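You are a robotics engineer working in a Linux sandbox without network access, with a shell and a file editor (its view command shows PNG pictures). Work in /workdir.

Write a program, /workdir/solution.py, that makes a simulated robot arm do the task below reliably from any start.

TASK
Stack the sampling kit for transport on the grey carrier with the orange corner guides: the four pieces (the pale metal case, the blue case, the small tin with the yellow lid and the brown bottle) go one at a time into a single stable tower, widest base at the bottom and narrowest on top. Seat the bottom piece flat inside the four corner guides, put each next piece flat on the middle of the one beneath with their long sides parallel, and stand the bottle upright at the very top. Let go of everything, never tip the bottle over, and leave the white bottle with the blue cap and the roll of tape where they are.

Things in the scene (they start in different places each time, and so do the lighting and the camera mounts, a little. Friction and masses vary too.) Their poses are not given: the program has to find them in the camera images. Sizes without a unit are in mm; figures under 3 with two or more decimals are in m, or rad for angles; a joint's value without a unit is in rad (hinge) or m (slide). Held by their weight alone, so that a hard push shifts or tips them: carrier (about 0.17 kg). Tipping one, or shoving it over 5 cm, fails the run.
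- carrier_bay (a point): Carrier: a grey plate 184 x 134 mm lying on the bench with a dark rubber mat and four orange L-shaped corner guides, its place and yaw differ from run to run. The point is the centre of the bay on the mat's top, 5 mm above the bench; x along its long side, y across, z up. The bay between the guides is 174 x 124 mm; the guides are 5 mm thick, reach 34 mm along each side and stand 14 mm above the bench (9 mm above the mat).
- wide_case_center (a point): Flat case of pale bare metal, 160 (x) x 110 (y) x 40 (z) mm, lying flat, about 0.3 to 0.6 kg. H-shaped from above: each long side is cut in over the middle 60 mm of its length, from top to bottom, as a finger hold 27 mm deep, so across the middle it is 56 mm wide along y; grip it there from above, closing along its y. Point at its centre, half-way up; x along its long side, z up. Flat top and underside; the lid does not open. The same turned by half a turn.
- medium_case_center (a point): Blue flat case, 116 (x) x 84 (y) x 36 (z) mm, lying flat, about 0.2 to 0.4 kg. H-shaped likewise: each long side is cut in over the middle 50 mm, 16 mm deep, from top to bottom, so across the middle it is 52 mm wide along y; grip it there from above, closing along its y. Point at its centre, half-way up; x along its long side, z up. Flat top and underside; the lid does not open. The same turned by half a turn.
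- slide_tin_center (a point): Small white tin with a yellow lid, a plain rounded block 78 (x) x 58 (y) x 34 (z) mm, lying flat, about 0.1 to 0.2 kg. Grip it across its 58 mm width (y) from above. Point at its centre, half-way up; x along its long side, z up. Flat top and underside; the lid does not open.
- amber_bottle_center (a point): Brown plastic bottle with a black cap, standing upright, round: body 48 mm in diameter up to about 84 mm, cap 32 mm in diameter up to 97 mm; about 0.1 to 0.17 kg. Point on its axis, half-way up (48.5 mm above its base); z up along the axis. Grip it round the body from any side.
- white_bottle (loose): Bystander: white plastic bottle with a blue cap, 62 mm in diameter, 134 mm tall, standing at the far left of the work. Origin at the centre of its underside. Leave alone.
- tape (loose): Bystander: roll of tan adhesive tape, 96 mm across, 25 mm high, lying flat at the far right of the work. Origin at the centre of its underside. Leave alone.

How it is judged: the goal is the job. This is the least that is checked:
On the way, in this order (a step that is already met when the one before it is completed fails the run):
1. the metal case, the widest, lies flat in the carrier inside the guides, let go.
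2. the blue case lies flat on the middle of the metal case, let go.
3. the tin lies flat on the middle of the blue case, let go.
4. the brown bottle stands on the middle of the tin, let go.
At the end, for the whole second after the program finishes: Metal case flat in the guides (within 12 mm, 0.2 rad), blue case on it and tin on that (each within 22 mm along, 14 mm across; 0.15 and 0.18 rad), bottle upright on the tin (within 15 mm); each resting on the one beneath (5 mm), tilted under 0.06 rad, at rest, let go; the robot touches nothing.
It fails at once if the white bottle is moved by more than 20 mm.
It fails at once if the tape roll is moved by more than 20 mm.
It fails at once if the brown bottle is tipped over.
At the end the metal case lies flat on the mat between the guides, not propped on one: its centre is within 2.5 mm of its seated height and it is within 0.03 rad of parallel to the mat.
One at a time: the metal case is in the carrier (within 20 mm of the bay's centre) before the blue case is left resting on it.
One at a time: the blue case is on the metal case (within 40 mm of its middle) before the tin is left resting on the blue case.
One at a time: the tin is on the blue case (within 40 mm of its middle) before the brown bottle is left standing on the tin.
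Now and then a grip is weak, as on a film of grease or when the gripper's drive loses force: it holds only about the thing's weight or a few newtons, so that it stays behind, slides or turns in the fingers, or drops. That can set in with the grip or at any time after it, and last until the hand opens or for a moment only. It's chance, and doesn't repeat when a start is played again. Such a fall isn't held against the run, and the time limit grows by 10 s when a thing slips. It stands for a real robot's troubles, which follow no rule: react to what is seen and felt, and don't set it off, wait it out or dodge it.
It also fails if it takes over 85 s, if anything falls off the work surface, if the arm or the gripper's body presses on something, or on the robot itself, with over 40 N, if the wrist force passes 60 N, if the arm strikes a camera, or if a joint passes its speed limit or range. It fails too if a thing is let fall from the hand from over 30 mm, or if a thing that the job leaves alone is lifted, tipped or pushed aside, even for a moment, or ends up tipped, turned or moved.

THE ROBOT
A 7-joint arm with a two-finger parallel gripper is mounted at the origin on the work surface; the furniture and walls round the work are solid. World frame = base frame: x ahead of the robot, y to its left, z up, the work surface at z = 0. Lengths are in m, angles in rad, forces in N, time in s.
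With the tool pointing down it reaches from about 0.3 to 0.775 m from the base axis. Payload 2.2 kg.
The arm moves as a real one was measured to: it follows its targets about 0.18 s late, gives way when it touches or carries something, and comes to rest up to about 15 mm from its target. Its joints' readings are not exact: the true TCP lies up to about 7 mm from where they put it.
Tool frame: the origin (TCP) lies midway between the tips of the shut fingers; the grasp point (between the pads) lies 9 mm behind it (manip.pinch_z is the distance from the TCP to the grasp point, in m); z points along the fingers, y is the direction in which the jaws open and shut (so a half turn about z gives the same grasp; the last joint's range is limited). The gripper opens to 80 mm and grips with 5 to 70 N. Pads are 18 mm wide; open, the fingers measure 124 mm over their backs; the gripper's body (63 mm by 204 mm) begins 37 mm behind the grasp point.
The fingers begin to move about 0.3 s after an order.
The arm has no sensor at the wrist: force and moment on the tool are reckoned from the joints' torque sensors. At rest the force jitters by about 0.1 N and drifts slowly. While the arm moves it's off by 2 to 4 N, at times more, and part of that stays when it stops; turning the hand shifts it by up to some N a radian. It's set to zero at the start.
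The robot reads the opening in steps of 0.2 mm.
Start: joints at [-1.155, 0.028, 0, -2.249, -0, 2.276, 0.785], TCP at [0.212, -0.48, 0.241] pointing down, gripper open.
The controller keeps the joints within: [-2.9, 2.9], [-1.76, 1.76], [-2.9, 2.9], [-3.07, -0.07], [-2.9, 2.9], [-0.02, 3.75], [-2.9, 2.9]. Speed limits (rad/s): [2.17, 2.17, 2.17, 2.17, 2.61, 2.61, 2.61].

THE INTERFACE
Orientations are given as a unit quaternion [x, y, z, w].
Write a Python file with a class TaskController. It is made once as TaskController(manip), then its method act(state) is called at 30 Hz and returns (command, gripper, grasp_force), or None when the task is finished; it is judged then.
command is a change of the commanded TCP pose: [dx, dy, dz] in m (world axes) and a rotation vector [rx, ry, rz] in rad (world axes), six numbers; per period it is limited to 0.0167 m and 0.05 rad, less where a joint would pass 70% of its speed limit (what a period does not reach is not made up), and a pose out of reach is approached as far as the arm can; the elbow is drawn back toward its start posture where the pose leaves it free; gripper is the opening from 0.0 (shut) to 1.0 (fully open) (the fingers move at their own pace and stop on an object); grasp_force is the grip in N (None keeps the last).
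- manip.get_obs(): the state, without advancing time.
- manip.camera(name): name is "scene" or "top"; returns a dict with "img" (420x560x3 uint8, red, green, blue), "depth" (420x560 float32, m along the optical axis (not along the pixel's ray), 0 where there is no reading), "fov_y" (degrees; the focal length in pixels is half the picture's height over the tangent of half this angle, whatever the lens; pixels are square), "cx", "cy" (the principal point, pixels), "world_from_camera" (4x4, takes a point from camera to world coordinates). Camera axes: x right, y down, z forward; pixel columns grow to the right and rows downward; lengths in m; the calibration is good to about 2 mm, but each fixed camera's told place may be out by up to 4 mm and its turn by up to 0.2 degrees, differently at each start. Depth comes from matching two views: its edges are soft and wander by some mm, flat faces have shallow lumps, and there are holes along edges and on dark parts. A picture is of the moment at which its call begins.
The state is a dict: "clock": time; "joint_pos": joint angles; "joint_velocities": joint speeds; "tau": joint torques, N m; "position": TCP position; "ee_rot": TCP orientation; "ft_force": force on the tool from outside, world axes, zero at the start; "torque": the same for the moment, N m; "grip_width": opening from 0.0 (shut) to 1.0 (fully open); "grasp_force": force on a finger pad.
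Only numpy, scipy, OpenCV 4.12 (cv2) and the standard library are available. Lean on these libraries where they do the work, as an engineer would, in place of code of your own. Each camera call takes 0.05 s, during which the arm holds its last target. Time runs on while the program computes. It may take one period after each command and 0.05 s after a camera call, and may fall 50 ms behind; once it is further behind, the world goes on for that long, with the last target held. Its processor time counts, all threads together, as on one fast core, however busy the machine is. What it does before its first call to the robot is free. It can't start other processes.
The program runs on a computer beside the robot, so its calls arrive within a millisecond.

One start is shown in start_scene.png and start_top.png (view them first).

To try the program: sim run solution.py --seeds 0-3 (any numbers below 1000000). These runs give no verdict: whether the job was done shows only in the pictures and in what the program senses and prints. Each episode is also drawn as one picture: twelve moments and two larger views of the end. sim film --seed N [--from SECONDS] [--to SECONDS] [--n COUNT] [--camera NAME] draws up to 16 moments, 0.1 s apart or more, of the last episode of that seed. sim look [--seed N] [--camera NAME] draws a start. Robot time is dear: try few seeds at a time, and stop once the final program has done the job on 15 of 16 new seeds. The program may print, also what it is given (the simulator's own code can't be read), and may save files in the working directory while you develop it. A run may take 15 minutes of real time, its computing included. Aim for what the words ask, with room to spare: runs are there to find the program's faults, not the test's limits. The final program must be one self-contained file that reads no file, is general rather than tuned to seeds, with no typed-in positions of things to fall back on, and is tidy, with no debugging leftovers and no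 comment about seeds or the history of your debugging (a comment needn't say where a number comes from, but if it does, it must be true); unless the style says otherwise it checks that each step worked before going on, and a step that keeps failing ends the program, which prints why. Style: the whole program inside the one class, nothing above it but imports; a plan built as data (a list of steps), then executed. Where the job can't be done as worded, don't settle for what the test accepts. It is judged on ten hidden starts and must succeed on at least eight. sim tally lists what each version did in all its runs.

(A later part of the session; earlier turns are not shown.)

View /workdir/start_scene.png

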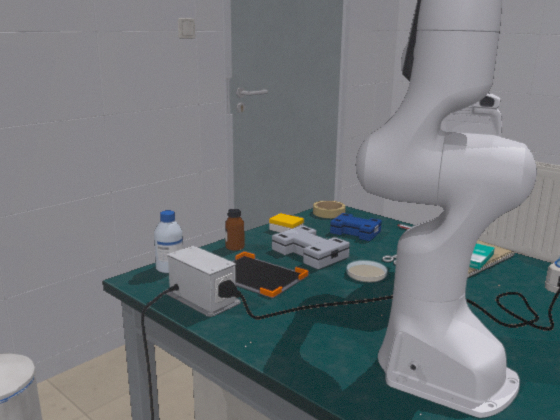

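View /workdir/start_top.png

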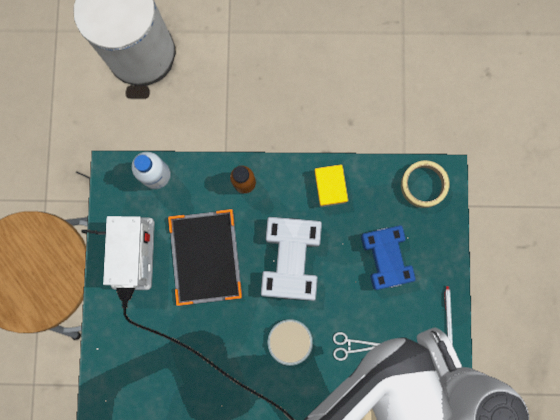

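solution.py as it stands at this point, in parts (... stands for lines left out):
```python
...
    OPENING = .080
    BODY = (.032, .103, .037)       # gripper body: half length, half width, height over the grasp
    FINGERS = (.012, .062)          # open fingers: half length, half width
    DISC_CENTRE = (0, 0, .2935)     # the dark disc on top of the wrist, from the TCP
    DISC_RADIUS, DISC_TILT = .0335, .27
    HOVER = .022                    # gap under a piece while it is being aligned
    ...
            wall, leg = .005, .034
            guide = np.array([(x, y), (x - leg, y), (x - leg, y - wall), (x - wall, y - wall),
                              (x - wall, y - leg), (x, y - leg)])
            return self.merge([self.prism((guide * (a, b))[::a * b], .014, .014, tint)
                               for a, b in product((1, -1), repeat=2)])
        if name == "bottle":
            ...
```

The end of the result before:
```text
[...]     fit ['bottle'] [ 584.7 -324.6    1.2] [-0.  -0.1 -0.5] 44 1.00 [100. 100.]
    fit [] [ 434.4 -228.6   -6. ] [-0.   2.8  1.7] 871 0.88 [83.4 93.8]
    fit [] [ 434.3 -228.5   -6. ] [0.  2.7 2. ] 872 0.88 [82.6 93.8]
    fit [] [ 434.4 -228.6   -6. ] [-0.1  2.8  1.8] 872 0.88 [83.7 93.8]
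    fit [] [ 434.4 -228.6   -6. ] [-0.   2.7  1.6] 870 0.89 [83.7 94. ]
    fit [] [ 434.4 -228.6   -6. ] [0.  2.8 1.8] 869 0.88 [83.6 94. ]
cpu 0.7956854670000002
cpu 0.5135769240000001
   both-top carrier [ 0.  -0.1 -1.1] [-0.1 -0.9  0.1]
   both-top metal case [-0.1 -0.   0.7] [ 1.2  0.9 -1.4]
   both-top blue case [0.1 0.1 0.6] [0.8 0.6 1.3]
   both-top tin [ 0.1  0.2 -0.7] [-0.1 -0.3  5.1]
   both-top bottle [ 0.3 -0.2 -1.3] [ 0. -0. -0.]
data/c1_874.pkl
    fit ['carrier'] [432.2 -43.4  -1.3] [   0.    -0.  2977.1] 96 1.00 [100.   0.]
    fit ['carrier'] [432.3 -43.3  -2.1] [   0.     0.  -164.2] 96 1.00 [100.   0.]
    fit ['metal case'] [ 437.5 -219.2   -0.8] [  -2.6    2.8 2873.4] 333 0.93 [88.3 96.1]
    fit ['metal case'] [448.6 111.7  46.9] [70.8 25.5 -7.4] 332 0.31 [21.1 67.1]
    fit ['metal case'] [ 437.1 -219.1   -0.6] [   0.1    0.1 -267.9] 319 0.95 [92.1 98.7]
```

```bash
cd /workdir; sed -i 's/\[::a \* b\], .014, .014, tint/[::a * b], .004, .014, tint/; s/DISC_CENTRE = (0, 0, .2935)     #/DISC_CENTRE = (0, -.0035, .2935)  #/' solution.py; python3 off.py | grep -E "carrier"|head -12; sim run dev.py --seeds 0-3
```

```text
    fit ['carrier'] [ 427.1 -221.7   -0.6] [  0.    0.  179.5] 104 1.00 [100.   0.]
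    fit ['carrier'] [ 427.2 -221.7   -1.1] [  0.    0.  179.3] 104 1.00 [100.   0.]
   both-top carrier [-0. -0.  0.] [-0.7 -1.8 -0.2]
    fit ['carrier'] [432.2 -43.4  -1.6] [   0.     0.  2977.2] 106 1.00 [100.   0.]
    fit ['carrier'] [432.3 -43.3  -2.3] [   0.    -0.  -164.2] 106 1.00 [100.   0.]
   both-top carrier [-0.  -0.   0.2] [-0.8 -1.8 -0.7]
    fit ['carrier'] [ 435.2 -399.9   -2.5] [   0.    -0.  2945.5] 106 1.00 [100.   0.]
    fit ['carrier'] [ 435.3 -400.1   -4. ] [   0.     0.1 -195.8] 106 1.00 [100.   0.]
   both-top carrier [-0.3  0.2  2.9] [-0.3 -0.5 -0. ]
    fit ['carrier'] [ 426.3 -229.9    0.5] [ 0.  -0.  34.2] 104 1.00 [100.   0.]
    fit ['carrier'] [ 426.3 -229.9    0.8] [ 0.   0.  34.1] 104 1.00 [100.   0.]
   both-top carrier [ 0.1  0.1 -0.8] [-1.4 -1.7  0.5]
seed 0: ran (54.48 s, 0.16 s of it while the program computed)
  peaks (forces smoothed over 0.04 s; joint_speed as a share of its limit): {'wrist_N': 8.33, 'joint_speed': 0.58}
  printed:
    [  0.0 s] survey 106:1.00 106:1.00 321:0.95 331:0.23 321:0.96 228:0.94 228:0.94 82:0.99 82:0.99 45:1.00 45:0.98
    [  0.0 s] grasp metal case [ 439.9 -216.2   17.2] [  0.    0.  135.3] rel [ 0.   0.  17.2] clear 107
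    [  2.3 s] hand [ 3.3  3.3 -0.7] 69:1.00
    [  7.1 s] held metal case [ -0.9   0.9 -13.2] [ 3.7 -0.6  0.9] | [ 3.3  3.3 -0.7] | 367:0.86
    [  8.6 s] held metal case [  0.6  -0.3 -18.1] [ 5.2 -2.7 17. ] | [ 3.1  5.  -0.6] | 69:1.00 333:0.82
    [  9.6 s] touch gap 3.9 Fz -1.2
    [ 12.0 s] survey 159:0.97 159:0.97 699:0.89 710:0.89 476:0.94 472:0.91 159:0.97 159:0.97 122:0.90 122:0.91
    [ 12.0 s] grasp blue case [436.5 -47.3  13.7] [   0.     0.  -400.1] rel [-0.  -3.  14.2] clear 14
    [ 13.9 s] hand [ 3.1  2.  -0.9] 69:0.99
    [ 19.8 s] held blue case [ -0.8  -1.  -11.8] [ 1.8 -0.1 -8.7] | [ 3.1  2.  -0.9] | 211:0.89
    [ 22.1 s] held blue case [ -1.2  -0.2 -13.7] [ 1.3 -2.7 -1.9] | [ 3.2  5.1 -0.8] | 69:0.99 177:0.85
    [ 22.7 s] held blue case [ -1.1  -0.  -13.6] [ 1.5 -4.9  3.8] | [ 3.2  5.1 -0.7] | 68:1.00 159:0.85
    [ 23.9 s] touch gap 3.1 Fz 2.5
    [ 26.2 s] survey 153:0.97 154:0.97 425:0.78 428:0.79 482:0.83 480:0.85 160:0.99 160:0.99 122:0.94 123:0.92
    [ 26.2 s] grasp tin [ 591.9 -324.    11.4] [  0.    0.  139.1] rel [-0.   0.  12.2] clear 63
    [ 28.0 s] hand [ 2.1  3.8 -1.6] 69:0.94
    [ 32.4 s] held tin [ -2.6   0.5 -14.3] [0.2 0.4 0.3] | [ 2.1  3.8 -1.6] | 49:0.84
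    [ 34.1 s] held tin [ -2.6   0.5 -14.3] [0.2 0.4 0.3] | [ 3.4  4.8 -1.7] | 69:0.99 6:0.33
    [ 35.5 s] touch gap -1.7 Fz 3.7
    [ 37.6 s] survey 152:0.97 152:0.97 427:0.82 429:0.79 342:0.80 340:0.79 124:0.94 124:0.97 122:0.92 122:0.90
    [ 37.6 s] grasp bottle [ 587.5 -123.9   60.5] [0. 0. 0.] rel [ 0.   0.  61.2] clear 75
    [ 39.6 s] hand [ 1.5  2.5 -0.9] 68:0.91
    [ 44.6 s] held bottle [  1.6   0.7 -58.2] [-0.6  1.6 -1.8] | [ 1.5  2.5 -0.9] | 56:0.82
    [ 46.7 s] held bottle [  1.6   0.7 -58.2] [-0.6  1.6 -1.8] | [ 3.7  4.6 -1.5] | 69:0.99 10:0.30
    [ 47.1 s] WEAK True f=16.3 w=46.3 z=192
    [ 47.1 s] WEAK False f=34.1 w=45.3 z=192
    [ 47.4 s] held bottle [  1.6   0.7 -58.2] [-0.6  1.6 -1.8] | [ 3.7  4.8 -1.3] | 69:0.96 5:0.00
    [ 48.7 s] touch gap 5.1 Fz 3.3
    [ 48.7 s] held bottle [  1.6   0.7 -58.2] [-0.6  1.6 -1.8] | [ 3.7  4.8 -1.3] | 8:0.10
    [ 48.7 s] bottle: stopped 5 mm short, aligning it again
    [ 49.4 s] held bottle [  1.6   0.7 -58.2] [-0.6  1.6 -1.8] | [ 3.9  4.6 -1.5] | 69:0.99 6:0.00
    [ 50.7 s] touch gap 4.9 Fz 1.4
    [ 53.0 s] survey 155:0.97 155:0.97 421:0.81 422:0.84 330:0.78 331:0.77 69:0.94 69:0.94 54:0.81 53:0.70
    [ 53.0 s] the tower is complete
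       END metal case [0.4 0.5 2.1] [ 0.4 -0.  -5.7]
       END blue case [3.1 0.4 0.7] [0.2 0.2 5.1]
       END tin [ 1.2  0.3 -2.6] [ 0.1 -0.   8.4]
       END bottle [0.3 0.5 3.3] [ -0.3   0.5 188. ]
    /workdir/exp/d_1324
seed 1: ran (52.21 s, 0.16 s of it while the program computed)
  peaks (forces smoothed over 0.04 s; joint_speed as a share of its limit): {'wrist_N': 9.7, 'joint_speed': 0.63}
  printed:
    [  0.0 s] survey 104:1.00 104:1.00 334:0.93 335:0.31 332:0.92 227:0.93 227:0.91 83:1.00 83:1.00 43:1.00 44:1.00
    [  0.0 s] grasp metal case [ 430.9 -414.7   15.3] [  0.    0.  -53.3] rel [ 0.   0.  17.2] clear 95
    [  2.0 s] hand [-0.2  6.7 -0.3] 68:0.88
    [  7.3 s] held metal case [ -0.4   1.7 -12.5] [1.2 1.4 5.8] | [-0.2  6.7 -0.3] | 321:0.82
    [  9.0 s] held metal case [ -0.    1.8 -16.8] [ 3.7  0.2 -7.4] | [-1.6  6.9  0.6] | 69:1.00 372:0.85
    [ 10.1 s] touch gap 0.2 Fz 2.2
    [ 12.6 s] survey 175:0.96 175:0.96 722:0.94 721:0.93 461:0.91 458:0.90 166:0.96 166:0.96 106:0.98 107:0.97
    [ 12.6 s] grasp blue case [430.6 -32.4  13.4] [ 0.   0.  30.3] rel [-0.  -6.  14.2] clear 5
    [ 14.6 s] hand [-1.8  5.3  1.2] 69:0.91
    [ 20.5 s] held blue case [  0.2   1.7 -12.5] [ 5.6 -2.8 -2.3] | [-1.8  5.3  1.2] | 218:0.76
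    [ 22.0 s] held blue case [  0.2   2.1 -13.6] [ 9.7 -5.9 -8.3] | [-1.7  6.8  0.9] | 69:1.00 196:0.77
    [ 23.1 s] touch gap 1.4 Fz 4.1
    [ 25.5 s] survey 171:0.96 171:0.96 408:0.86 412:0.86 509:0.93 498:0.90 165:0.98 165:0.98 85:0.99 86:0.95
    [ 25.5 s] grasp tin [ 594.1 -134.9   11.1] [   0.     0.  -146.7] rel [ 0.  -0.  12.2] clear 49
    [ 27.5 s] hand [-2.4  6.2 -0.1] 69:0.88
    [ 33.3 s] held tin [  0.4   1.2 -12.7] [ 0.4 -1.2 -2.7] | [-2.4  6.2 -0.1] | 60:0.92
    [ 35.1 s] held tin [  0.8   2.2 -13.3] [ 0.2 -1.5 -4.6] | [-1.5  6.5  0.4] | 69:1.00 45:0.91
    [ 36.3 s] touch gap -1.5 Fz 5.2
    [ 38.6 s] survey 174:0.97 174:0.97 423:0.85 422:0.86 344:0.82 339:0.81 162:0.98 161:0.99 79:0.96 79:0.97
    [ 38.6 s] grasp bottle [ 584.7 -324.7   60.7] [ 0.  0. -0.] rel [-0.   0.  61.2] clear 81
    [ 40.3 s] hand [-1.8  7.  -0.9] 69:0.93
    [ 44.4 s] held bottle [  2.2   2.8 -58.2] [-0.9  1.4  1.1] | [-1.8  7.  -0.9] | 54:0.93
    [ 46.9 s] held bottle [  1.    2.4 -59.9] [-1.   0.3  2.7] | [-1.2  6.4  1. ] | 69:0.97 52:0.90
    [ 48.2 s] touch gap 2.0 Fz 4.4
    [ 50.7 s] survey 173:0.97 173:0.97 419:0.86 416:0.87 346:0.82 344:0.82 93:0.95 95:0.96 120:0.86 121:0.88
    [ 50.7 s] the tower is complete
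       END metal case [ 0.2 -0.3  1.8] [ 0.2 -0.8  0.8]
       END blue case [0.9 0.2 0.6] [ 0.1 -0.  11. ]
       END tin [ 1.5 -0.6 -2.8] [-0.2 -0.2  8.9]
       END bottle [0.2 0.3 2.2] [  -0.1    0.4 -203. ]
    /workdir/exp/d_1322
seed 2: ran (57.68 s)
  peaks (forces smoothed over 0.04 s; joint_speed as a share of its limit): {'wrist_N': 8.01, 'joint_speed': 0.57}
  printed:
    [  0.0 s] survey 106:1.00 106:1.00 318:0.95 331:0.31 319:0.94 229:0.90 229:0.89 83:0.98 83:0.98 40:0.93 41:0.93
    [  0.0 s] grasp metal case [ 437.1 -219.    16.4] [   0.     0.  -266.9] rel [-0.   0.  17.2] clear 81
    [  1.7 s] hand [ 3.3  3.3 -0.8] 69:1.00
    [  7.7 s] held metal case [ -1.    0.9 -15.2] [ 4.3 -3.1 -1.4] | [ 3.3  3.3 -0.8] | 309:0.89
    [ 10.2 s] held metal case [ -0.1   0.1 -17.6] [ 8.4 -1.9 14.5] | [2.  2.4 0.3] | 69:1.00 309:0.87
    [ 10.8 s] held metal case [ -0.6   0.3 -16.9] [10.1 -0.8 11. ] | [ 2.1  2.4 -0.3] | 69:1.00 299:0.88
    [ 12.2 s] touch gap 2.7 Fz 7.4
    [ 15.2 s] survey 148:0.99 148:0.99 684:0.91 685:0.91 508:0.86 508:0.86 158:0.99 158:0.99 111:0.86 113:0.84
    [ 15.2 s] grasp blue case [ 432.  -404.7   13.6] [   0.     0.  -278.7] rel [-0.   0.  14.2] clear 92
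    [ 16.5 s] hand [ 4.   4.5 -1.3] 69:0.93
    [ 22.6 s] held blue case [ -0.7   0.3 -10.8] [-0.8 -0.4 -0.7] | [ 4.   4.5 -1.3] | 93:0.87
    [ 25.3 s] held blue case [ -0.7   0.7 -12. ] [  1.7  -2.7 -18.6] | [ 2.1  2.4 -0.4] | 69:1.00 192:0.80
    [ 25.9 s] held blue case [ -0.6   0.5 -12.7] [  4.8  -4.1 -22.8] | [ 2.2  2.5 -0.5] | 69:1.00 195:0.83
    [ 27.0 s] touch gap 2.4 Fz -1.4
    [ 29.8 s] survey 150:0.98 150:0.98 379:0.80 376:0.82 505:0.91 506:0.89 163:0.98 162:0.98 81:0.86 81:0.81
    [ 29.8 s] grasp tin [ 595.9 -318.7   11. ] [  0.    0.  186.7] rel [-0.   0.  12.2] clear 57
    [ 31.5 s] hand [ 2.3  4.1 -0.6] 69:0.88
    [ 37.5 s] held tin [  0.6   0.7 -13.3] [-0.2 -0.3 -1.6] | [ 2.3  4.1 -0.6] | 36:0.86
    [ 40.0 s] held tin [  0.4   0.8 -11.8] [ 0.8 -0.8 -1.7] | [ 2.1  2.2 -0.3] | 69:1.00 57:0.95
    [ 41.2 s] touch gap -0.4 Fz 0.9
    [ 43.9 s] survey 150:0.99 150:0.99 373:0.82 375:0.82 330:0.81 330:0.79 166:0.99 166:0.99 77:0.87 77:0.86
    [ 43.9 s] grasp bottle [ 595.5 -135.1   60.3] [0. 0. 0.] rel [ 0.   0.  61.2] clear 84
    [ 45.9 s] hand [ 1.5  2.7 -0.5] 68:0.91
    [ 50.6 s] held bottle [  1.7   2.4 -58.2] [-0.8  1.4 -0.4] | [ 1.5  2.7 -0.5] | 58:0.84
    [ 52.2 s] held bottle [  1.4   2.7 -58.4] [-0.4  0.8 -0.5] | [ 2.2  2.  -0.5] | 69:1.00 62:0.82
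    [ 53.4 s] touch gap 1.5 Fz 1.5
    [ 56.3 s] survey 148:0.99 148:0.99 378:0.81 381:0.82 331:0.82 328:0.83 98:0.94 98:0.94 120:0.82 122:0.72
    [ 56.3 s] the tower is complete
       END metal case [ 1.3 -1.5  1.9] [  0.4   0.4 -12.8]
       END blue case [ 3.4 -0.7  1. ] [0.3 0.4 7.6]
       END tin [ 0.7 -0.4 -2.4] [  0.1  -0.1 -12.3]
       END bottle [ 2.5 -0.4  0.2] [  0.8  -0.1 182.3]
    /workdir/exp/d_1327
seed 3: ran (52.35 s, 0.17 s of it while the program computed)
  peaks (forces smoothed over 0.04 s; joint_speed as a share of its limit): {'wrist_N': 8.75, 'joint_speed': 0.63}
  printed:
    [  0.0 s] survey 104:1.00 104:1.00 332:0.94 332:0.23 331:0.94 226:0.93 228:0.91 83:1.00 83:0.99 42:0.98 43:0.98
    [  0.0 s] grasp metal case [ 436.4 -421.3   16.7] [   0.     0.  -199.4] rel [ 0.   0.  17.2] clear 82
    [  1.8 s] hand [2.8 0.8 2.2] 69:0.91
    [  7.2 s] held metal case [ -1.3   0.  -13. ] [-0.8  6.1 -2.7] | [2.8 0.8 2.2] | 240:0.82
    [  8.9 s] held metal case [ -1.2   0.6 -16. ] [  1.9   4.1 -16.1] | [0.9 0.2 2. ] | 69:0.99 335:0.86
    [  9.8 s] held metal case [ -0.6   0.2 -15.2] [ 3.7  4.  -8.7] | [0.8 0.2 1.6] | 69:1.00 347:0.80
    [ 11.2 s] touch gap 0.1 Fz 0.1
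    [ 13.8 s] survey 168:0.98 168:0.98 725:0.92 726:0.92 484:0.87 483:0.86 164:0.99 164:1.00 117:0.90 117:0.90
    [ 13.8 s] grasp blue case [426.1 -48.4  13.2] [ 0.   0.  12.5] rel [-0.   0.  14.2] clear 13
    [ 15.7 s] hand [ 0.9 -0.3  1.1] 69:0.94
    [ 21.7 s] held blue case [  0.4  -0.1 -12.6] [ 4.9 -2.9 -3.6] | [ 0.9 -0.3  1.1] | 210:0.78
    [ 23.1 s] held blue case [  0.5   0.8 -14.6] [ 10.5  -7.2 -14.1] | [0.9 0.2 1.7] | 69:1.00 196:0.81
    [ 24.3 s] touch gap 0.4 Fz 2.3
    [ 26.7 s] survey 167:0.98 167:0.98 408:0.87 409:0.87 508:0.88 494:0.88 161:1.00 162:0.99 105:0.93 104:0.90
    [ 26.7 s] grasp tin [ 593.3 -127.5   11.1] [  0.    0.  -85.7] rel [-0.   0.  12.2] clear 53
    [ 28.7 s] hand [-0.   0.5  1.8] 68:0.90
    [ 34.6 s] held tin [  0.1   1.  -12.5] [ 0.8 -0.7 -2.3] | [-0.   0.5  1.8] | 46:0.96
    [ 36.5 s] held tin [  0.3   1.5 -11.9] [ 1.2 -1.2 -3.5] | [1.1 0.3 2.1] | 68:0.99 39:0.92
    [ 37.6 s] touch gap -0.6 Fz 0.4
    [ 39.9 s] survey 169:0.98 169:0.98 405:0.85 405:0.86 344:0.86 346:0.86 165:0.95 165:0.96 99:0.95 98:0.94
    [ 39.9 s] grasp bottle [ 591.9 -306.7   60.7] [0. 0. 0.] rel [-0.  -0.  61.2] clear 93
    [ 41.7 s] hand [0.8 0.9 1.4] 69:0.93
    [ 45.8 s] held bottle [  1.9   1.9 -58.1] [-1.7  2.1  0.7] | [0.8 0.9 1.4] | 54:0.89
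    [ 47.4 s] held bottle [  0.5   1.6 -60.3] [-1.9  1.2  2. ] | [1.5 0.3 2. ] | 69:0.99 48:0.88
    [ 48.5 s] touch gap 0.7 Fz 0.5
    [ 50.9 s] survey 168:0.98 168:0.98 413:0.85 411:0.87 345:0.83 346:0.84 108:0.94 108:0.94 120:0.80 120:0.81
    [ 50.9 s] the tower is complete
       END metal case [-1.6  0.2  1.6] [ 0.5 -0.5 11. ]
       END blue case [ 1.1 -0.2  1.1] [ 0.2  0.1 30.1]
       END tin [ 0.5 -2.2 -3. ] [-0.2  0.1 11.8]
       END bottle [ 3.  -2.3  0.9] [ -0.2   0.3 -87.2]
    /workdir/exp/d_1326
seed 0 drawn, picture: /workdir/pics/film_14_0.png
seed 1 drawn, picture: /workdir/pics/film_14_1.png
seed 2 drawn, picture: /workdir/pics/film_14_2.png
seed 3 drawn, picture: /workdir/pics/film_14_3.png
4 run
```

View /workdir/pics/film_14_0.png

```bash
cd /workdir; cat > lg.py <<'E'
import sys,pickle,numpy as np
from scipy.spatial.transform import Rotation as R
np.set_printoptions(precision=1,suppress=True,linewidth=200)
log,ev=pickle.load(open('exp/d_%s.log'%sys.argv[1],'rb'));a,b,k=map(float,sys.argv[2:5])
for i,(st,t,tr,h) in enumerate(log):
    if a<=st['clock']<=b and i%k==0:
        r=(R.from_quat(st['ee_rot'])*R.from_rotvec([np.pi,0,0])).as_rotvec()
        print('%.2f'%st['clock'],t[:3]*1e3,'e',(st['position']-t[:3])*1e3,(r-t[3:])*1e3,'trim',tr[:3]*1e3,'F',st['ft_force'],'%.1f %.1f'%(st['grip_width']*80,st['grasp_force']))
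E
python3 lg.py 1324 46.6 49 1; echo; python3 lg.py 1327 16 27.5 4
```

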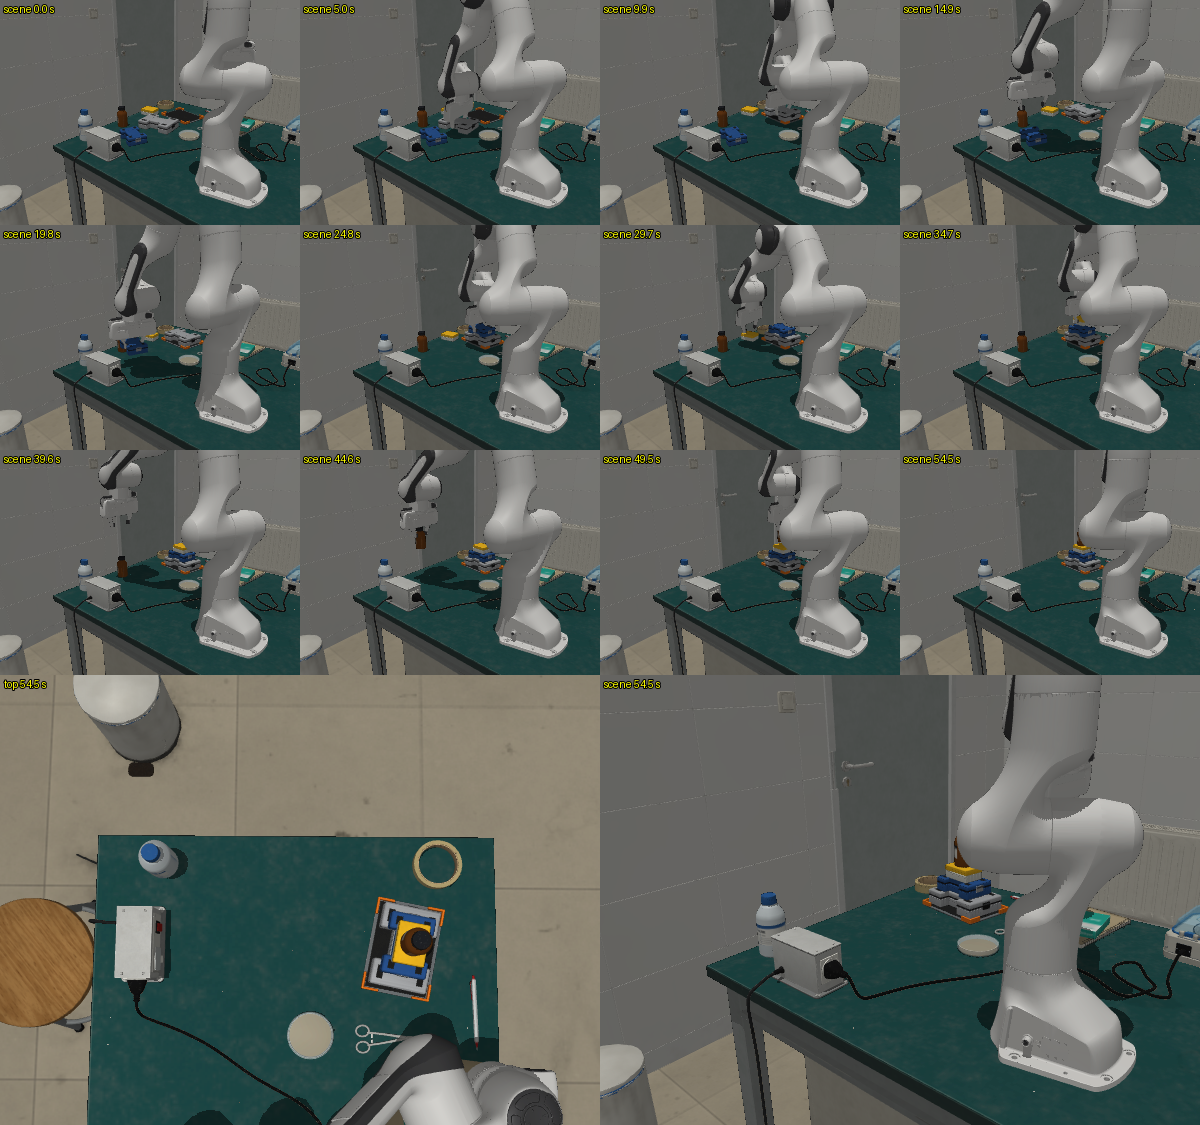

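```text
46.62 [ 437.1 -403.2  194.6] e [ 2.2  0.7 -0.9] [0.  1.5 3.1] trim [ 2.8 -3.3  2.9] F [-8.6 -3.8 -1.8] 46.3 35.0
46.66 [ 437.1 -403.2  194.6] e [ 1.9  0.4 -0.9] [0.2 1.4 2.5] trim [ 2.7 -3.2  3. ] F [-8.9 -3.3 -1.6] 46.3 35.0
46.69 [ 436.9 -403.3  194.7] e [ 1.7  0.2 -1. ] [0.5 1.2 1.7] trim [ 2.6 -3.   3.2] F [-8.6 -3.7 -2.3] 46.3 35.0
46.83 [ 436.6 -403.6  194.8] e [ 1.1 -0.5 -1.1] [ 1.4  0.5 -0.8] trim [ 3.2 -2.2  3.4] F [-7.6 -2.9 -1.9] 46.3 35.0
46.86 [ 436.2 -404.   194.9] e [ 1.4 -0.2 -1.3] [ 1.5  0.4 -1.2] trim [ 3.1 -2.   3.6] F [-7.1 -2.9 -1.8] 46.3 35.0
46.89 [ 435.7 -404.4  195. ] e [ 1.8  0.2 -1.4] [ 1.7  0.3 -1.4] trim [ 3.1 -1.8  3.7] F [-7.6 -2.9 -1.7] 46.3 35.0
46.92 [ 435.3 -404.8  195.1] e [ 2.2  0.6 -1.5] [ 1.8  0.2 -1.4] trim [ 3.  -1.7  3.9] F [-7.7 -2.8 -1.6] 46.3 35.0
46.96 [ 435.  -405.1  195.2] e [ 2.6  0.9 -1.6] [ 2.1  0.  -1.1] trim [ 2.7 -1.6  4.1] F [-7.9 -2.8 -1.8] 46.3 35.0
46.99 [ 434.8 -405.2  195.2] e [ 2.8  1.1 -1.7] [ 2.3 -0.2 -0.9] trim [ 2.5 -1.7  4.3] F [-7.7 -2.5 -2.2] 46.3 35.0
47.02 [ 434.8 -405.2  195.2] e [ 2.9  1.2 -1.7] [ 2.5 -0.3 -0.6] trim [ 2.1 -1.8  4.6] F [-7.6 -2.2 -2.3] 46.3 35.0
47.06 [ 434.8 -405.2  195.2] e [ 2.9  1.2 -1.7] [ 2.7 -0.5 -0.4] trim [ 1.8 -1.9  4.8] F [-7.9 -1.9 -2.2] 46.3 16.3
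47.09 [ 434.8 -405.2  195.2] e [ 2.8  1.1 -1.7] [ 2.9 -0.7 -0.3] trim [ 1.3 -2.1  5.1] F [-7.7 -1.5 -2.2] 45.3 34.1
47.12 [ 434.8 -405.2  195.2] e [ 2.7  1.  -1.7] [ 3.1 -0.8 -0.4] trim [ 0.8 -2.3  5.4] F [-7.9 -1.2 -1.9] 45.3 34.1
47.16 [ 434.8 -405.2  195.2] e [ 2.5  0.8 -1.7] [ 3.3 -0.9 -0.6] trim [ 0.4 -2.5  5.7] F [-7.4 -1.5 -1. ] 45.3 34.1
47.19 [ 434.8 -405.2  195.2] e [ 2.3  0.6 -1.8] [ 3.5 -1.1 -0.8] trim [ 0.1 -2.5  6. ] F [-8.3 -0.8 -1.8] 45.1 34.1
47.23 [ 434.8 -405.2  195.2] e [ 2.1  0.4 -1.8] [ 3.6 -1.2 -1.1] trim [-0.2 -2.5  6.3] F [-8.5 -1.6 -1.9] 45.1 34.1
47.26 [ 434.8 -405.2  195.2] e [ 1.8  0.1 -1.8] [ 3.8 -1.4 -1.3] trim [-0.3 -2.3  6.6] F [-8.7 -1.1 -0.8] 45.1 34.1
47.29 [ 434.8 -405.2  195.2] e [ 1.6 -0.2 -1.8] [ 3.9 -1.5 -1.6] trim [-0.3 -2.1  6.8] F [-9.2 -1.4 -1.2] 45.1 34.1
47.33 [ 434.8 -405.2  195.2] e [ 1.3 -0.5 -1.7] [ 4.1 -1.7 -1.8] trim [-0.4 -1.9  7.1] F [-9.6 -1.6 -0.4] 45.1 34.1
47.36 [ 434.8 -405.2  195.2] e [ 1.1 -0.7 -1.7] [ 4.1 -1.9 -2. ] trim [-0.4 -1.6  7.3] F [-9.4 -1.9 -0.6] 45.1 34.1
47.39 [ 434.8 -405.2  195.2] e [ 1.  -0.9 -1.5] [ 4.2 -2.3 -2.2] trim [-0.4 -1.3  7.4] F [-9.1 -2.  -0.9] 45.1 34.1
47.42 [ 434.9 -405.5  194.1] e [ 0.9 -0.8 -0.2] [ 4.2 -2.6 -2.3] trim [-0.5 -1.1  7.4] F [-9.  -1.7 -1.4] 45.1 34.1
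47.56 [ 434.9 -405.5  193.1] e [ 1.4 -0.6  1.7] [ 3.9 -4.6 -1.7] trim [-1.1 -1.1  7.4] F [-8.7 -2.2 -3. ] 45.1 34.1
47.59 [ 434.9 -405.5  192.1] e [ 1.6 -0.5  3. ] [ 3.8 -5.  -1.4] trim [-1.5 -1.1  7.4] F [-8.6 -2.3 -2.9] 45.1 34.1
47.62 [ 434.9 -405.5  191.1] e [ 1.8 -0.3  4.1] [ 3.8 -5.3 -1. ] trim [-1.9 -1.2  7.4] F [-8.7 -2.8 -2.8] 45.1 34.1
47.66 [ 434.9 -405.5  190.1] e [ 1.9 -0.2  5.2] [ 3.9 -5.5 -0.8] trim [-2.2 -1.3  7.4] F [-8.9 -3.7 -1.9] 45.1 34.1
47.69 [ 434.9 -405.5  189.1] e [ 2.  -0.1  6.2] [ 4.  -5.6 -0.5] trim [-2.6 -1.4  7.4] F [-9.4 -3.1 -2.1] 45.1 34.1
47.73 [ 434.9 -405.5  188.1] e [ 2.1 -0.   7.1] [ 4.1 -5.7 -0.4] trim [-3.  -1.5  7.4] F [-9.6 -3.3 -1.8] 45.1 34.1
47.76 [ 434.9 -405.5  187.1] e [2.1 0.  8.1] [ 4.2 -5.8 -0.4] trim [-3.3 -1.5  7.4] F [-9.8 -3.3 -2.3] 45.1 34.1
47.79 [ 434.9 -405.5  186.1] e [ 2.1 -0.   9.1] [ 4.4 -5.9 -0.5] trim [-3.6 -1.5  7.4] F [-9.5 -3.5 -2.5] 45.1 34.1
47.83 [ 434.9 -405.5  185.1] e [ 2.  -0.1 10.1] [ 4.5 -5.9 -0.7] trim [-3.8 -1.4  7.4] F [-9.  -3.3 -2. ] 45.1 34.1
47.86 [ 434.9 -405.5  184.1] e [ 1.9 -0.2 11.1] [ 4.6 -6.  -1. ] trim [-4.  -1.3  7.4] F [-9.  -3.1 -1.5] 45.1 34.1
47.89 [ 434.9 -405.5  183.1] e [ 1.7 -0.3 12.1] [ 4.8 -6.  -1.3] trim [-4.2 -1.2  7.4] F [-8.4 -3.  -1.3] 45.1 34.1
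47.92 [ 434.9 -405.5  182.1] e [ 1.6 -0.4 13. ] [ 5.  -6.  -1.6] trim [-4.3 -1.1  7.4] F [-7.8 -2.8 -1.9] 45.1 34.1
47.96 [ 434.9 -405.5  181.1] e [ 1.3 -0.4 13.7] [ 5.4 -5.7 -1.9] trim [-4.3 -1.   7.4] F [-8.  -2.2 -1.9] 45.1 34.1
47.99 [ 434.9 -405.5  180.1] e [ 1.1 -0.3 14.4] [ 5.8 -5.  -1.9] trim [-4.3 -1.   7.4] F [-7.2 -2.6 -2.5] 45.1 34.1
48.02 [ 434.9 -405.5  179.1] e [ 0.7 -0.2 14.9] [ 6.2 -4.  -1.6] trim [-4.2 -1.   7.4] F [-6.8 -3.5 -1.6] 45.1 34.1
48.06 [ 434.9 -405.5  178.1] e [ 0.4 -0.1 15.2] [ 6.6 -2.7 -1.1] trim [-4.  -1.1  7.4] F [-7.  -3.7 -2. ] 45.1 34.1
48.09 [ 434.9 -405.5  177.1] e [ 0.   0.1 15.5] [ 7.1 -1.1 -0.3] trim [-3.7 -1.3  7.4] F [-9.5 -4.1 -2.2] 45.1 34.1
48.12 [ 434.9 -405.5  176.1] e [-0.3  0.4 15.6] [7.7 0.6 0.6] trim [-3.5 -1.5  7.4] F [-11.   -3.9  -2.1] 45.1 34.1
48.16 [ 434.9 -405.5  175.1] e [-0.6  0.6 15.7] [8.2 2.2 1.5] trim [-3.2 -1.8  7.4] F [-10.6  -4.   -1.5] 45.1 34.1
48.19 [ 434.9 -405.5  174.1] e [-0.8  0.8 15.8] [8.4 3.4 2.3] trim [-3.  -2.   7.4] F [-10.2  -3.6  -1.2] 45.1 34.1
48.23 [ 434.9 -405.5  173.1] e [-0.8  0.9 15.8] [8.1 3.9 3. ] trim [-2.8 -2.2  7.4] F [-10.6  -3.7  -1.2] 45.1 34.1
48.26 [ 434.9 -405.5  172.1] e [-0.7  0.9 15.9] [7.5 3.8 3.6] trim [-2.8 -2.4  7.4] F [-10.4  -3.5  -0.8] 45.1 34.1
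48.29 [ 434.9 -405.5  171.1] e [-0.5  0.8 15.9] [6.6 3.3 4. ] trim [-2.8 -2.4  7.4] F [-9.3 -3.  -1. ] 45.1 34.1
48.33 [ 434.9 -405.5  170.1] e [-0.3  0.7 15.8] [5.6 2.5 4.3] trim [-2.9 -2.5  7.4] F [-9.9 -4.3 -1.1] 45.1 34.1
48.36 [ 434.9 -405.5  169.1] e [-0.1  0.5 15.8] [4.7 1.7 4.5] trim [-3.1 -2.4  7.4] F [-9.9 -2.6 -1.1] 45.1 34.1
48.39 [ 434.9 -405.5  168.1] e [ 0.   0.4 15.7] [3.8 1.  4.6] trim [-3.2 -2.4  7.4] F [-8.3 -2.3 -1.5] 45.1 34.1
48.42 [ 434.9 -405.5  167.1] e [ 0.1  0.2 15.6] [3.1 0.5 4.7] trim [-3.2 -2.3  7.4] F [-8.2 -2.4 -2.2] 45.1 34.1
48.46 [ 434.9 -405.5  166.1] e [ 0.1  0.1 15.4] [2.6 0.2 4.7] trim [-3.3 -2.2  7.4] F [-7.4 -3.7 -1.2] 45.1 34.1
48.49 [ 434.9 -405.5  165.1] e [ 0.1 -0.  15.3] [2.3 0.1 4.6] trim [-3.2 -2.2  7.4] F [-7.7 -3.  -0.8] 45.1 34.1
48.52 [ 434.9 -405.5  164.1] e [-0.  -0.1 15.2] [2.1 0.1 4.6] trim [-3.2 -2.1  7.4] F [-9.1 -3.1 -1.4] 45.1 34.1
48.56 [ 434.9 -405.5  163.1] e [-0.1 -0.2 15.1] [2.  0.2 4.5] trim [-3.1 -2.   7.4] F [-12.4  -2.5  10.1] 45.1 35.8
48.59 [ 434.9 -405.5  162.1] e [-0.1 -0.5 16.1] [ 1.2 -0.4  4.4] trim [-3.1 -1.7  7.4] F [-9.5 -2.5  1.1] 45.1 34.4
48.62 [ 434.9 -405.5  161.1] e [-0.  -0.6 17.1] [ 0.7 -1.2  4.2] trim [-3.1 -1.5  7.4] F [-9.8 -2.1  1.5] 45.1 34.6
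48.66 [ 434.9 -405.5  160.1] e [ 0.  -0.7 18.1] [ 0.5 -1.7  4.2] trim [-3.2 -1.4  7.4] F [-9.8 -1.6  2.1] 45.1 34.6
48.69 [ 434.9 -405.5  176.2] e [ 0.1 -0.7  1.9] [ 0.3 -2.2  4.3] trim [-3.3 -1.3 -3.2] F [-9.6 -0.9  3.3] 45.1 34.7
48.83 [ 434.9 -405.5  179.1] e [ 0.5 -0.7 -0.9] [-0.4 -3.3  5. ] trim [-3.6 -1.2 -8.4] F [-9.7 -0.6  4.4] 45.1 34.8
48.86 [ 434.9 -405.5  183. ] e [ 0.5 -0.7 -4.8] [-0.6 -3.4  5.1] trim [-3.6 -1.1 -7.4] F [-9.6 -0.6  4.8] 45.1 34.8
48.89 [ 434.9 -405.5  187.2] e [ 0.5 -0.7 -9.1] [-0.6 -3.3  5.2] trim [-3.7 -0.9 -7.2] F [-9.5 -0.5  4.4] 45.1 34.8
48.92 [ 434.9 -405.5  191.1] e [  0.5  -0.7 -13. ] [-0.7 -3.2  5.3] trim [-3.8 -0.8 -6. ] F [-9.5 -0.4  4.4] 45.1 34.8
48.96 [ 434.9 -405.5  194. ] e [  0.5  -0.7 -15.8] [-0.8 -3.2  5.5] trim [-3.8 -0.7 -2.5] F [-9.4 -0.5  3.4] 45.1 34.7
48.99 [ 434.9 -405.5  195.1] e [  0.5  -0.8 -16.8] [-1.1 -3.2  5.9] trim [-3.9 -0.6 -1.8] F [-8.8 -0.8  0.8] 45.1 34.4

16.07 [ 429.9 -407.1  249.1] e [-34.4  -3.6   4. ] [-2.7 -7.8 61.9] trim [  1.  -13.6  -8.2] F [ 0.7  2.5 -0.8] 80.0 0.0
16.20 [ 429.9 -407.1  249.1] e [-6.9  0.1 -3.1] [-1.3  3.7 16.4] trim [  3.  -11.8  -2.7] F [ 3.   0.9 -0.2] 80.0 0.0
16.33 [ 429.9 -407.1  249.1] e [-0.1 -5.4 -8. ] [-1.  10.6 -7.6] trim [ 2.3 -5.   4.9] F [-0.1  2.2 -1.7] 80.0 0.0
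16.47 [ 429.9 -407.1  249.1] e [ 0.8 -7.6 -4.7] [ -1.1   7.7 -12.6] trim [1.3 0.7 6.4] F [ 1.4  0.7 -0.5] 80.0 0.0
16.65 [ 429.9 -407.1  245.4] e [ 3.1 -4.4  5.5] [ 0.1  1.  -7. ] trim [-1.6  2.   1.9] F [ 0.2  0.3 -0.8] 80.0 0.0
16.78 [ 429.8 -407.2  235.2] e [ 4.  -2.6 16. ] [ 2.1  0.5 -4.3] trim [-4.4  2.7 -0.9] F [-0.1 -1.3 -0.5] 80.0 0.0
16.92 [ 429.6 -407.4  219.8] e [ 0.5 -0.1 25.3] [ 8.8  7.5 -6. ] trim [-3.   1.8 -2.4] F [ 0.2 -0.8  2.5] 80.0 0.0
17.05 [ 429.4 -407.6  200.5] e [-1.7  0.8 32.9] [ 6.3  4.5 -7.9] trim [-0.6  1.  -4.5] F [-0.4  0.2  1.1] 80.0 0.0
17.18 [ 429.2 -407.8  178.4] e [-0.9  1.2 36.4] [ 0.8  1.2 -6.6] trim [-0.1  0.4 -4.8] F [-0.6  0.9  0.2] 80.0 0.0
17.32 [ 429.  -408.1  154.9] e [ 0.3  1.6 36.8] [-1.5  4.2 -4.3] trim [-0.6 -0.5 -2.7] F [-0.1  2.3  1.7] 80.0 0.0
17.45 [ 428.7 -408.3  131.2] e [ 0.7  1.1 36.7] [-1.7  5.8 -6.7] trim [-1.1 -0.7 -0.7] F [ 1.3  2.6 -1. ] 80.0 0.0
17.58 [ 428.5 -408.6  108.7] e [ 0.4  0.4 36.8] [ -1.    3.5 -10.8] trim [-1.  -0.3 -0.5] F [ 0.4 -1.   0.4] 80.0 0.0
17.72 [ 428.3 -408.8   88.5] e [-0.   0.3 35.3] [-0.2  1.3 -7.1] trim [-0.6 -0.2 -1.7] F [-0.6  0.8  0.2] 80.0 0.0
17.85 [ 428.1 -409.    72. ] e [-0.2  0.7 30.3] [ 0.3  0.7 -2.9] trim [-0.2 -0.6 -2.4] F [ 0.6 -0.3  1. ] 80.0 0.0
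17.98 [ 428.  -409.1   60.4] e [-0.7  1.5 21.6] [ 0.5  1.1 -1. ] trim [ 0.5 -1.8 -1.6] F [0.4 2.6 0.6] 80.0 0.0
18.12 [ 428.  -409.1   55. ] e [-1.8  2.3 11.2] [ 0.5  1.4 -0.6] trim [ 2.1 -3.5 -0.3] F [-0.2  2.6 -0.5] 80.0 0.0
18.25 [ 428.  -409.1   54.7] e [-2.7  2.5  2.7] [ 0.8  0.5 -1.2] trim [ 4.2 -5.2 -0.1] F [0.4 2.  1.9] 80.0 0.0
18.38 [ 428.  -409.1   54.7] e [-2.   1.8  1.1] [ 1.2 -1.8 -1.9] trim [ 5.1 -6.  -1.5] F [-0.1  2.8  1.7] 80.0 0.0
18.52 [ 428.  -409.1   54.7] e [0.1 0.4 2.4] [-0.2 -6.3 -1.8] trim [ 4.1 -5.6 -3.6] F [-0.8  1.8 -0.2] 80.0 0.0
18.65 [ 428.  -409.1   54.7] e [0.8 0.2 2.1] [ 0.1 -7.  -1.6] trim [ 3.2 -5.5 -4.9] F [-0.1  1.  -0.4] 80.0 0.0
18.78 [ 428.  -409.1   50.6] e [0.2 0.6 4.2] [ 2.1 -4.5 -1.9] trim [ 3.3 -6.1 -4. ] F [-0.2  2.4  0.1] 80.0 0.0
18.92 [ 428.  -409.1   40.7] e [-0.2  0.8 11.9] [ 3.9 -2.2 -2.1] trim [ 3.6 -6.6 -2.6] F [-0.4  2.7  0.6] 80.0 0.0
19.05 [ 428.  -409.1   29. ] e [-0.4  1.  19.4] [ 5.7  0.4 -2. ] trim [ 3.9 -7.3 -4. ] F [-0.7  0.5  0.2] 80.0 0.0
19.18 [ 428.  -409.1   19.1] e [-0.2  0.8 20.2] [ 4.1 -0.4 -1.7] trim [ 4.  -7.8 -6.6] F [ 0.6  1.4 -1. ] 80.0 0.0
19.32 [ 428.  -409.1   14.9] e [-0.5  0.9 11. ] [ 2.6 -0.  -1.4] trim [ 4.5 -8.4 -6.2] F [1.2 1.1 0.7] 80.0 0.0
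19.45 [ 428.  -409.1   14.9] e [-0.5  0.7 -0.5] [ 2.5  1.3 -1.3] trim [ 4.8 -8.7 -3. ] F [ 1.2  2.1 -1.5] 80.0 0.0
19.58 [ 428.  -409.1   14.9] e [ 0.6 -0.3 -3.7] [ 2.   0.3 -1.3] trim [ 4.  -8.1 -0.1] F [-2.3  1.4 -0.4] 80.0 0.0
19.72 [ 428.  -409.1   14.9] e [ 2.3 -2.1 -2.1] [-0.9 -3.6 -0.3] trim [ 1.8 -6.   0.4] F [-0.5 -0.  -0.1] 80.0 0.0
19.85 [ 428.  -409.1   14.9] e [ 2.6 -2.6 -1.8] [-1.9 -3.9  1.3] trim [ 0.  -4.1  1.3] F [ 0.2  0.5 -0.7] 80.0 0.0
19.98 [ 428.  -409.1   14.9] e [ 2.5 -2.6 -1.8] [-2.1 -3.7  2.5] trim [-1.4 -2.5  2.4] F [ 0.6  1.3 -1.5] 80.0 0.0
20.12 [ 428.  -409.1   14.9] e [ 2.5 -2.6 -1.8] [-2.1 -3.7  3.2] trim [-3.  -1.   3.5] F [ 0.4  1.  -1.5] 80.0 0.0
20.25 [ 428.  -409.1   14.9] e [ 2.6 -2.7 -1.6] [-2.3 -4.   3.8] trim [-4.6  0.7  4.4] F [ 0.3  1.1 -2.1] 80.0 0.0
20.38 [ 428.  -409.1   14.9] e [ 2.8 -2.9 -1. ] [-2.7 -4.6  4.2] trim [-6.3  2.5  4.8] F [ 0.1  0.8 -2.3] 80.0 0.0
20.52 [ 428.  -409.1   14.9] e [ 2.1 -2.4 -0.6] [-1.5 -3.3  4.4] trim [-7.3  3.7  4.9] F [ 0.1  0.1 -2. ] 80.0 0.0
20.65 [ 428.  -409.1   14.9] e [ 1.  -1.2 -0.4] [-0.1 -1.5  4.7] trim [-7.4  3.9  5.1] F [ 0.8  1.  -1.6] 80.0 0.0
20.78 [ 428.  -409.1   14.9] e [ 0.2 -0.4 -0.2] [ 0.6 -0.6  5.2] trim [-7.4  3.9  5.1] F [ 0.5  0.3 -1.7] 80.0 0.0
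20.92 [ 428.  -409.1   14.9] e [-0.1 -0.1  0.1] [ 0.9 -0.4  5.9] trim [-7.4  3.9  5.1] F [ 0.4  0.4 -1.1] 80.0 0.0
21.05 [ 428.  -409.1   14.9] e [-0.2 -0.   0.1] [ 1.  -0.4  6.6] trim [-7.4  3.9  5.1] F [ 0.4  1.2 -1.6] 74.0 0.0
21.18 [ 428.  -409.1   14.9] e [-0.3 -0.   0.1] [ 1.1 -0.4  7.3] trim [-7.4  3.9  5.1] F [ 0.2  1.2 -1.3] 61.1 0.0
21.32 [ 428.  -409.1   14.9] e [-0.5 -0.2  0.1] [ 1.1 -0.3  8. ] trim [-7.4  3.9  5.1] F [ 0.4  1.3 -1.6] 51.4 49.9
21.45 [ 427.9 -409.2   21. ] e [-0.4 -0.2 -5.9] [ 1.  -0.2  8.1] trim [-6.9  4.1  4.9] F [ 0.4  1.5 -1.6] 51.4 49.9
21.58 [ 427.8 -409.2   41.8] e [ -0.4   0.  -26.5] [1.3 0.5 4.9] trim [-6.5  4.1  5.4] F [ 0.5  1.  -5.5] 51.4 49.9
21.72 [ 427.6 -409.3   67. ] e [ -0.2   0.5 -45.4] [4.1 3.8 0.1] trim [-6.2  3.6 11.5] F [-1.3  1.  -5.7] 51.4 49.9
21.85 [ 427.5 -409.3   85. ] e [  2.5  -1.1 -41.6] [ 3.4  1.3 -1.6] trim [-8.7  5.  17. ] F [-1.3 -1.3 -6.8] 51.4 49.9
21.98 [ 427.5 -409.3   87.8] e [  4.3  -2.2 -12.5] [ 1.5 -3.9 -0.4] trim [-12.4   7.   12.6] F [ 0.3  0.4 -4. ] 51.4 49.9
22.12 [ 427.5 -409.3   87.8] e [ 1.3 -0.2  9. ] [ 0.3 -5.8  0. ] trim [-11.9   6.3   1.9] F [1.1 2.6 0.1] 51.4 49.9
22.25 [ 427.5 -409.3   87.8] e [-4.4  3.7  8.2] [4.2 3.1 0.2] trim [-6.6  2.3 -2.8] F [-0.   0.5 -2. ] 51.4 49.9
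22.38 [ 427.5 -409.3   87.8] e [-7.6  6.3 -0.5] [ 9.8 14.   0.2] trim [-0.2 -3.   1.7] F [ 1.7 -0.1 -3.3] 51.4 49.9
22.52 [ 427.5 -409.3   87.8] e [-6.6  5.2 -4.6] [4.5 8.  0. ] trim [ 3.3 -5.7  6.7] F [-1.2 -0.4 -5.4] 51.4 49.9
22.65 [ 427.5 -408.9   87.8] e [-3.6  2.6 -2.2] [-0.6  0.5  0.3] trim [ 4.2 -6.6  7.1] F [-1.6  1.2 -3.9] 51.4 49.9
22.88 [ 427.7 -399.2   87.8] e [  0.9 -10.4   2.2] [-7.  -9.3 -2.2] trim [ 0.5 -3.6  3. ] F [-0.   1.2 -3.1] 51.4 49.9
23.02 [ 428.  -378.5   87.8] e [  0.9 -28.4   0.9] [-2.2 -4.5 -7.6] trim [-0.3 -3.   3. ] F [-0.2  0.2 -1.9] 51.4 49.9
23.15 [ 428.4 -349.    87.8] e [  2.2 -47.8  -3.1] [  6.2   3.5 -12.8] trim [-2.7  1.   6.5] F [-0.6 -2.2 -2.3] 51.4 49.9
23.28 [ 429.  -312.8   87.8] e [  3.7 -61.5  -7.5] [ 10.4  11.2 -15.6] trim [-6.2  5.2 13.3] F [-1.  -0.8 -3.5] 51.4 49.9
23.42 [ 429.6 -272.2   87.8] e [  6.3 -66.8  -6.1] [  5.4   7.6 -15.1] trim [-11.8   5.2  16.6] F [-0.5 -1.7 -2. ] 51.4 49.9
23.55 [ 430.2 -229.4   87.8] e [  6.  -66.3  -0.1] [  2.5   3.6 -14.3] trim [-16.2   0.7  13.9] F [-0.   0.9 -3. ] 51.4 49.9
23.68 [ 430.9 -186.6   87.8] e [  1.1 -66.    3.7] [  1.    3.  -15.7] trim [-15.3  -3.2   9.6] F [ 0.4 -0.7 -2.4] 51.4 49.9
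23.82 [ 431.5 -146.    87.8] e [ -4.2 -66.1   2.3] [ -0.9   3.9 -17.6] trim [-10.8  -3.4   8.8] F [ 0.6  1.1 -1.5] 51.4 49.9
23.95 [ 432.  -109.8   87.8] e [ -5.  -61.7  -1.1] [ -1.1   4.4 -16.7] trim [-7.7 -2.9 11.1] F [ 1.5  1.2 -2.6] 51.4 49.9
24.08 [432.5 -80.3  87.8] e [ -2.2 -51.1  -1.9] [ -0.    3.6 -13.3] trim [-8.  -4.3 12.8] F [-0.7  1.3 -3. ] 51.4 49.9
24.22 [432.8 -59.6  87.8] e [ -0.5 -37.2   0.2] [-0.5  1.9 -9.7] trim [-8.9 -6.  11.7] F [ 1.8  1.6 -1.5] 51.4 49.9
24.35 [432.9 -49.9  87.8] e [ -1.7 -22.3   2.1] [-2.4  0.6 -7.2] trim [-7.5 -5.2  9.4] F [ 0.5 -0.4 -2.8] 51.4 49.9
24.48 [432.9 -49.5  84.1] e [-3.2 -8.4  5.6] [-3.3  0.  -5.1] trim [-4.7 -2.4  8.3] F [-0.5  1.6 -4.2] 51.4 49.9
24.62 [432.9 -49.5  78.4] e [-3.4 -2.7 10.5] [-3.3 -1.8 -4.1] trim [-2.5 -0.8  7.5] F [ 1.  -0.5 -1.9] 51.4 49.9
24.75 [432.9 -49.5  78.4] e [-2.9 -0.5  9.2] [-3.6 -5.1 -2.7] trim [-1.  -1.5  1.9] F [-0.9 -0.  -2.6] 51.4 49.9
24.88 [432.9 -49.5  78.4] e [-3.5  0.2  5.2] [-2.  -3.5 -2.3] trim [ 1.4 -2.  -1.2] F [ 0.7 -0.1 -0.9] 51.4 49.9
25.02 [432.9 -49.5  78.4] e [-4.7 -0.3 -0.2] [-0.6 -0.6 -3.5] trim [ 4.8 -1.6  1.5] F [ 0.2  0.4 -4. ] 51.4 49.9
25.15 [432.9 -49.5  78.4] e [-5.  -0.3 -2.8] [-0.3  1.2 -3.8] trim [ 8.1 -1.4  4.6] F [ 0.6  1.4 -4.7] 51.4 49.9
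25.28 [432.9 -49.5  78.4] e [-1.7  0.2 -1.1] [-1.2 -4.6 -1.4] trim [ 7.7 -1.7  4.6] F [-0.7  1.5 -6. ] 51.4 49.9
25.52 [434.1 -48.4  78.6] e [ 0.6 -0.8  0.6] [ -1.1 -12.3 -10.6] trim [ 4.6 -1.9  3.1] F [-2.   0.9 -3. ] 51.4 49.9
25.65 [434.8 -47.7  78.7] e [-1.1 -1.4  0. ] [ -0.7  -9.  -17.3] trim [ 4.9 -1.7  3.1] F [-1.   0.2 -3. ] 51.4 49.9
25.78 [434.8 -47.7  78.7] e [-1.8 -0.  -0.3] [ -1.2  -3.6 -14. ] trim [ 6.7 -2.1  3.5] F [ 0.3  0.8 -3.3] 51.4 49.9
25.92 [434.7 -47.7  78.5] e [-0.7  0.9  0.5] [  1.2  -4.5 -15.3] trim [ 7.  -2.9  3.3] F [ 1.5 -0.2 -3.4] 51.4 49.9
26.15 [434.7 -47.7  74.5] e [0.7 0.6 5.1] [  0.3  -3.5 -11.1] trim [ 5.6 -3.1  3.3] F [ 1.4 -0.3 -2.7] 51.4 49.9
26.28 [434.7 -47.7  70.5] e [-0.2  0.2  7.5] [-0.1  0.1 -6.9] trim [ 6.1 -3.   3.3] F [-0.1 -0.1 -4.6] 51.4 49.9
26.42 [434.7 -47.7  66.5] e [-1.7  0.3  8.3] [ 0.   7.2 -3.6] trim [ 7.9 -3.2  3.3] F [-0.3  0.7 -3.8] 51.4 49.9
26.55 [434.7 -47.7  62.5] e [-1.6  0.4  8.8] [ 0.5  9.5 -2.3] trim [ 8.9 -3.6  3.3] F [-1.3 -2.4 -4.7] 51.4 49.9
26.68 [434.7 -47.7  58.5] e [-0.2  0.4  9. ] [ 1.2  3.9 -2. ] trim [ 8.3 -3.8  3.3] F [-1.  -1.5 -2.2] 51.4 49.9
26.82 [434.7 -47.7  54.5] e [-0.   0.2  8.7] [ 1.6  1.9 -2. ] trim [ 8.2 -3.8  3.3] F [-0.6  0.5 -0.9] 51.4 49.9
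26.95 [434.7 -47.7  50.5] e [0.1 0.  9.1] [ 1.4 -0.2 -1. ] trim [ 8.2 -3.7  3.3] F [-3.3  1.3  7.6] 51.4 49.7
27.08 [434.7 -47.7  56.9] e [ 1.8 -0.2  2.8] [-0.  -7.1  0.5] trim [ 7.5 -3.6  3.3] F [-1.8  0.3  0.7] 51.4 49.8
27.22 [434.7 -47.7  56.9] e [ 2.1 -0.2  3. ] [-0.7 -7.5  1. ] trim [ 7.5 -3.6  3.3] F [-1.2  0.4 -1.8] 51.4 49.8
27.35 [434.7 -47.7  56.9] e [ 2.2 -0.2  3. ] [-1.3 -7.6  1.7] trim [ 7.5 -3.6  3.3] F [-1.3  0.6 -0.9] 52.6 0.0
27.48 [434.7 -47.7  56.9] e [ 3.  -0.3  3.4] [-2.  -9.1  2.1] trim [ 7.5 -3.6  3.3] F [-0.8 -1.5 -0.1] 63.8 0.0
```

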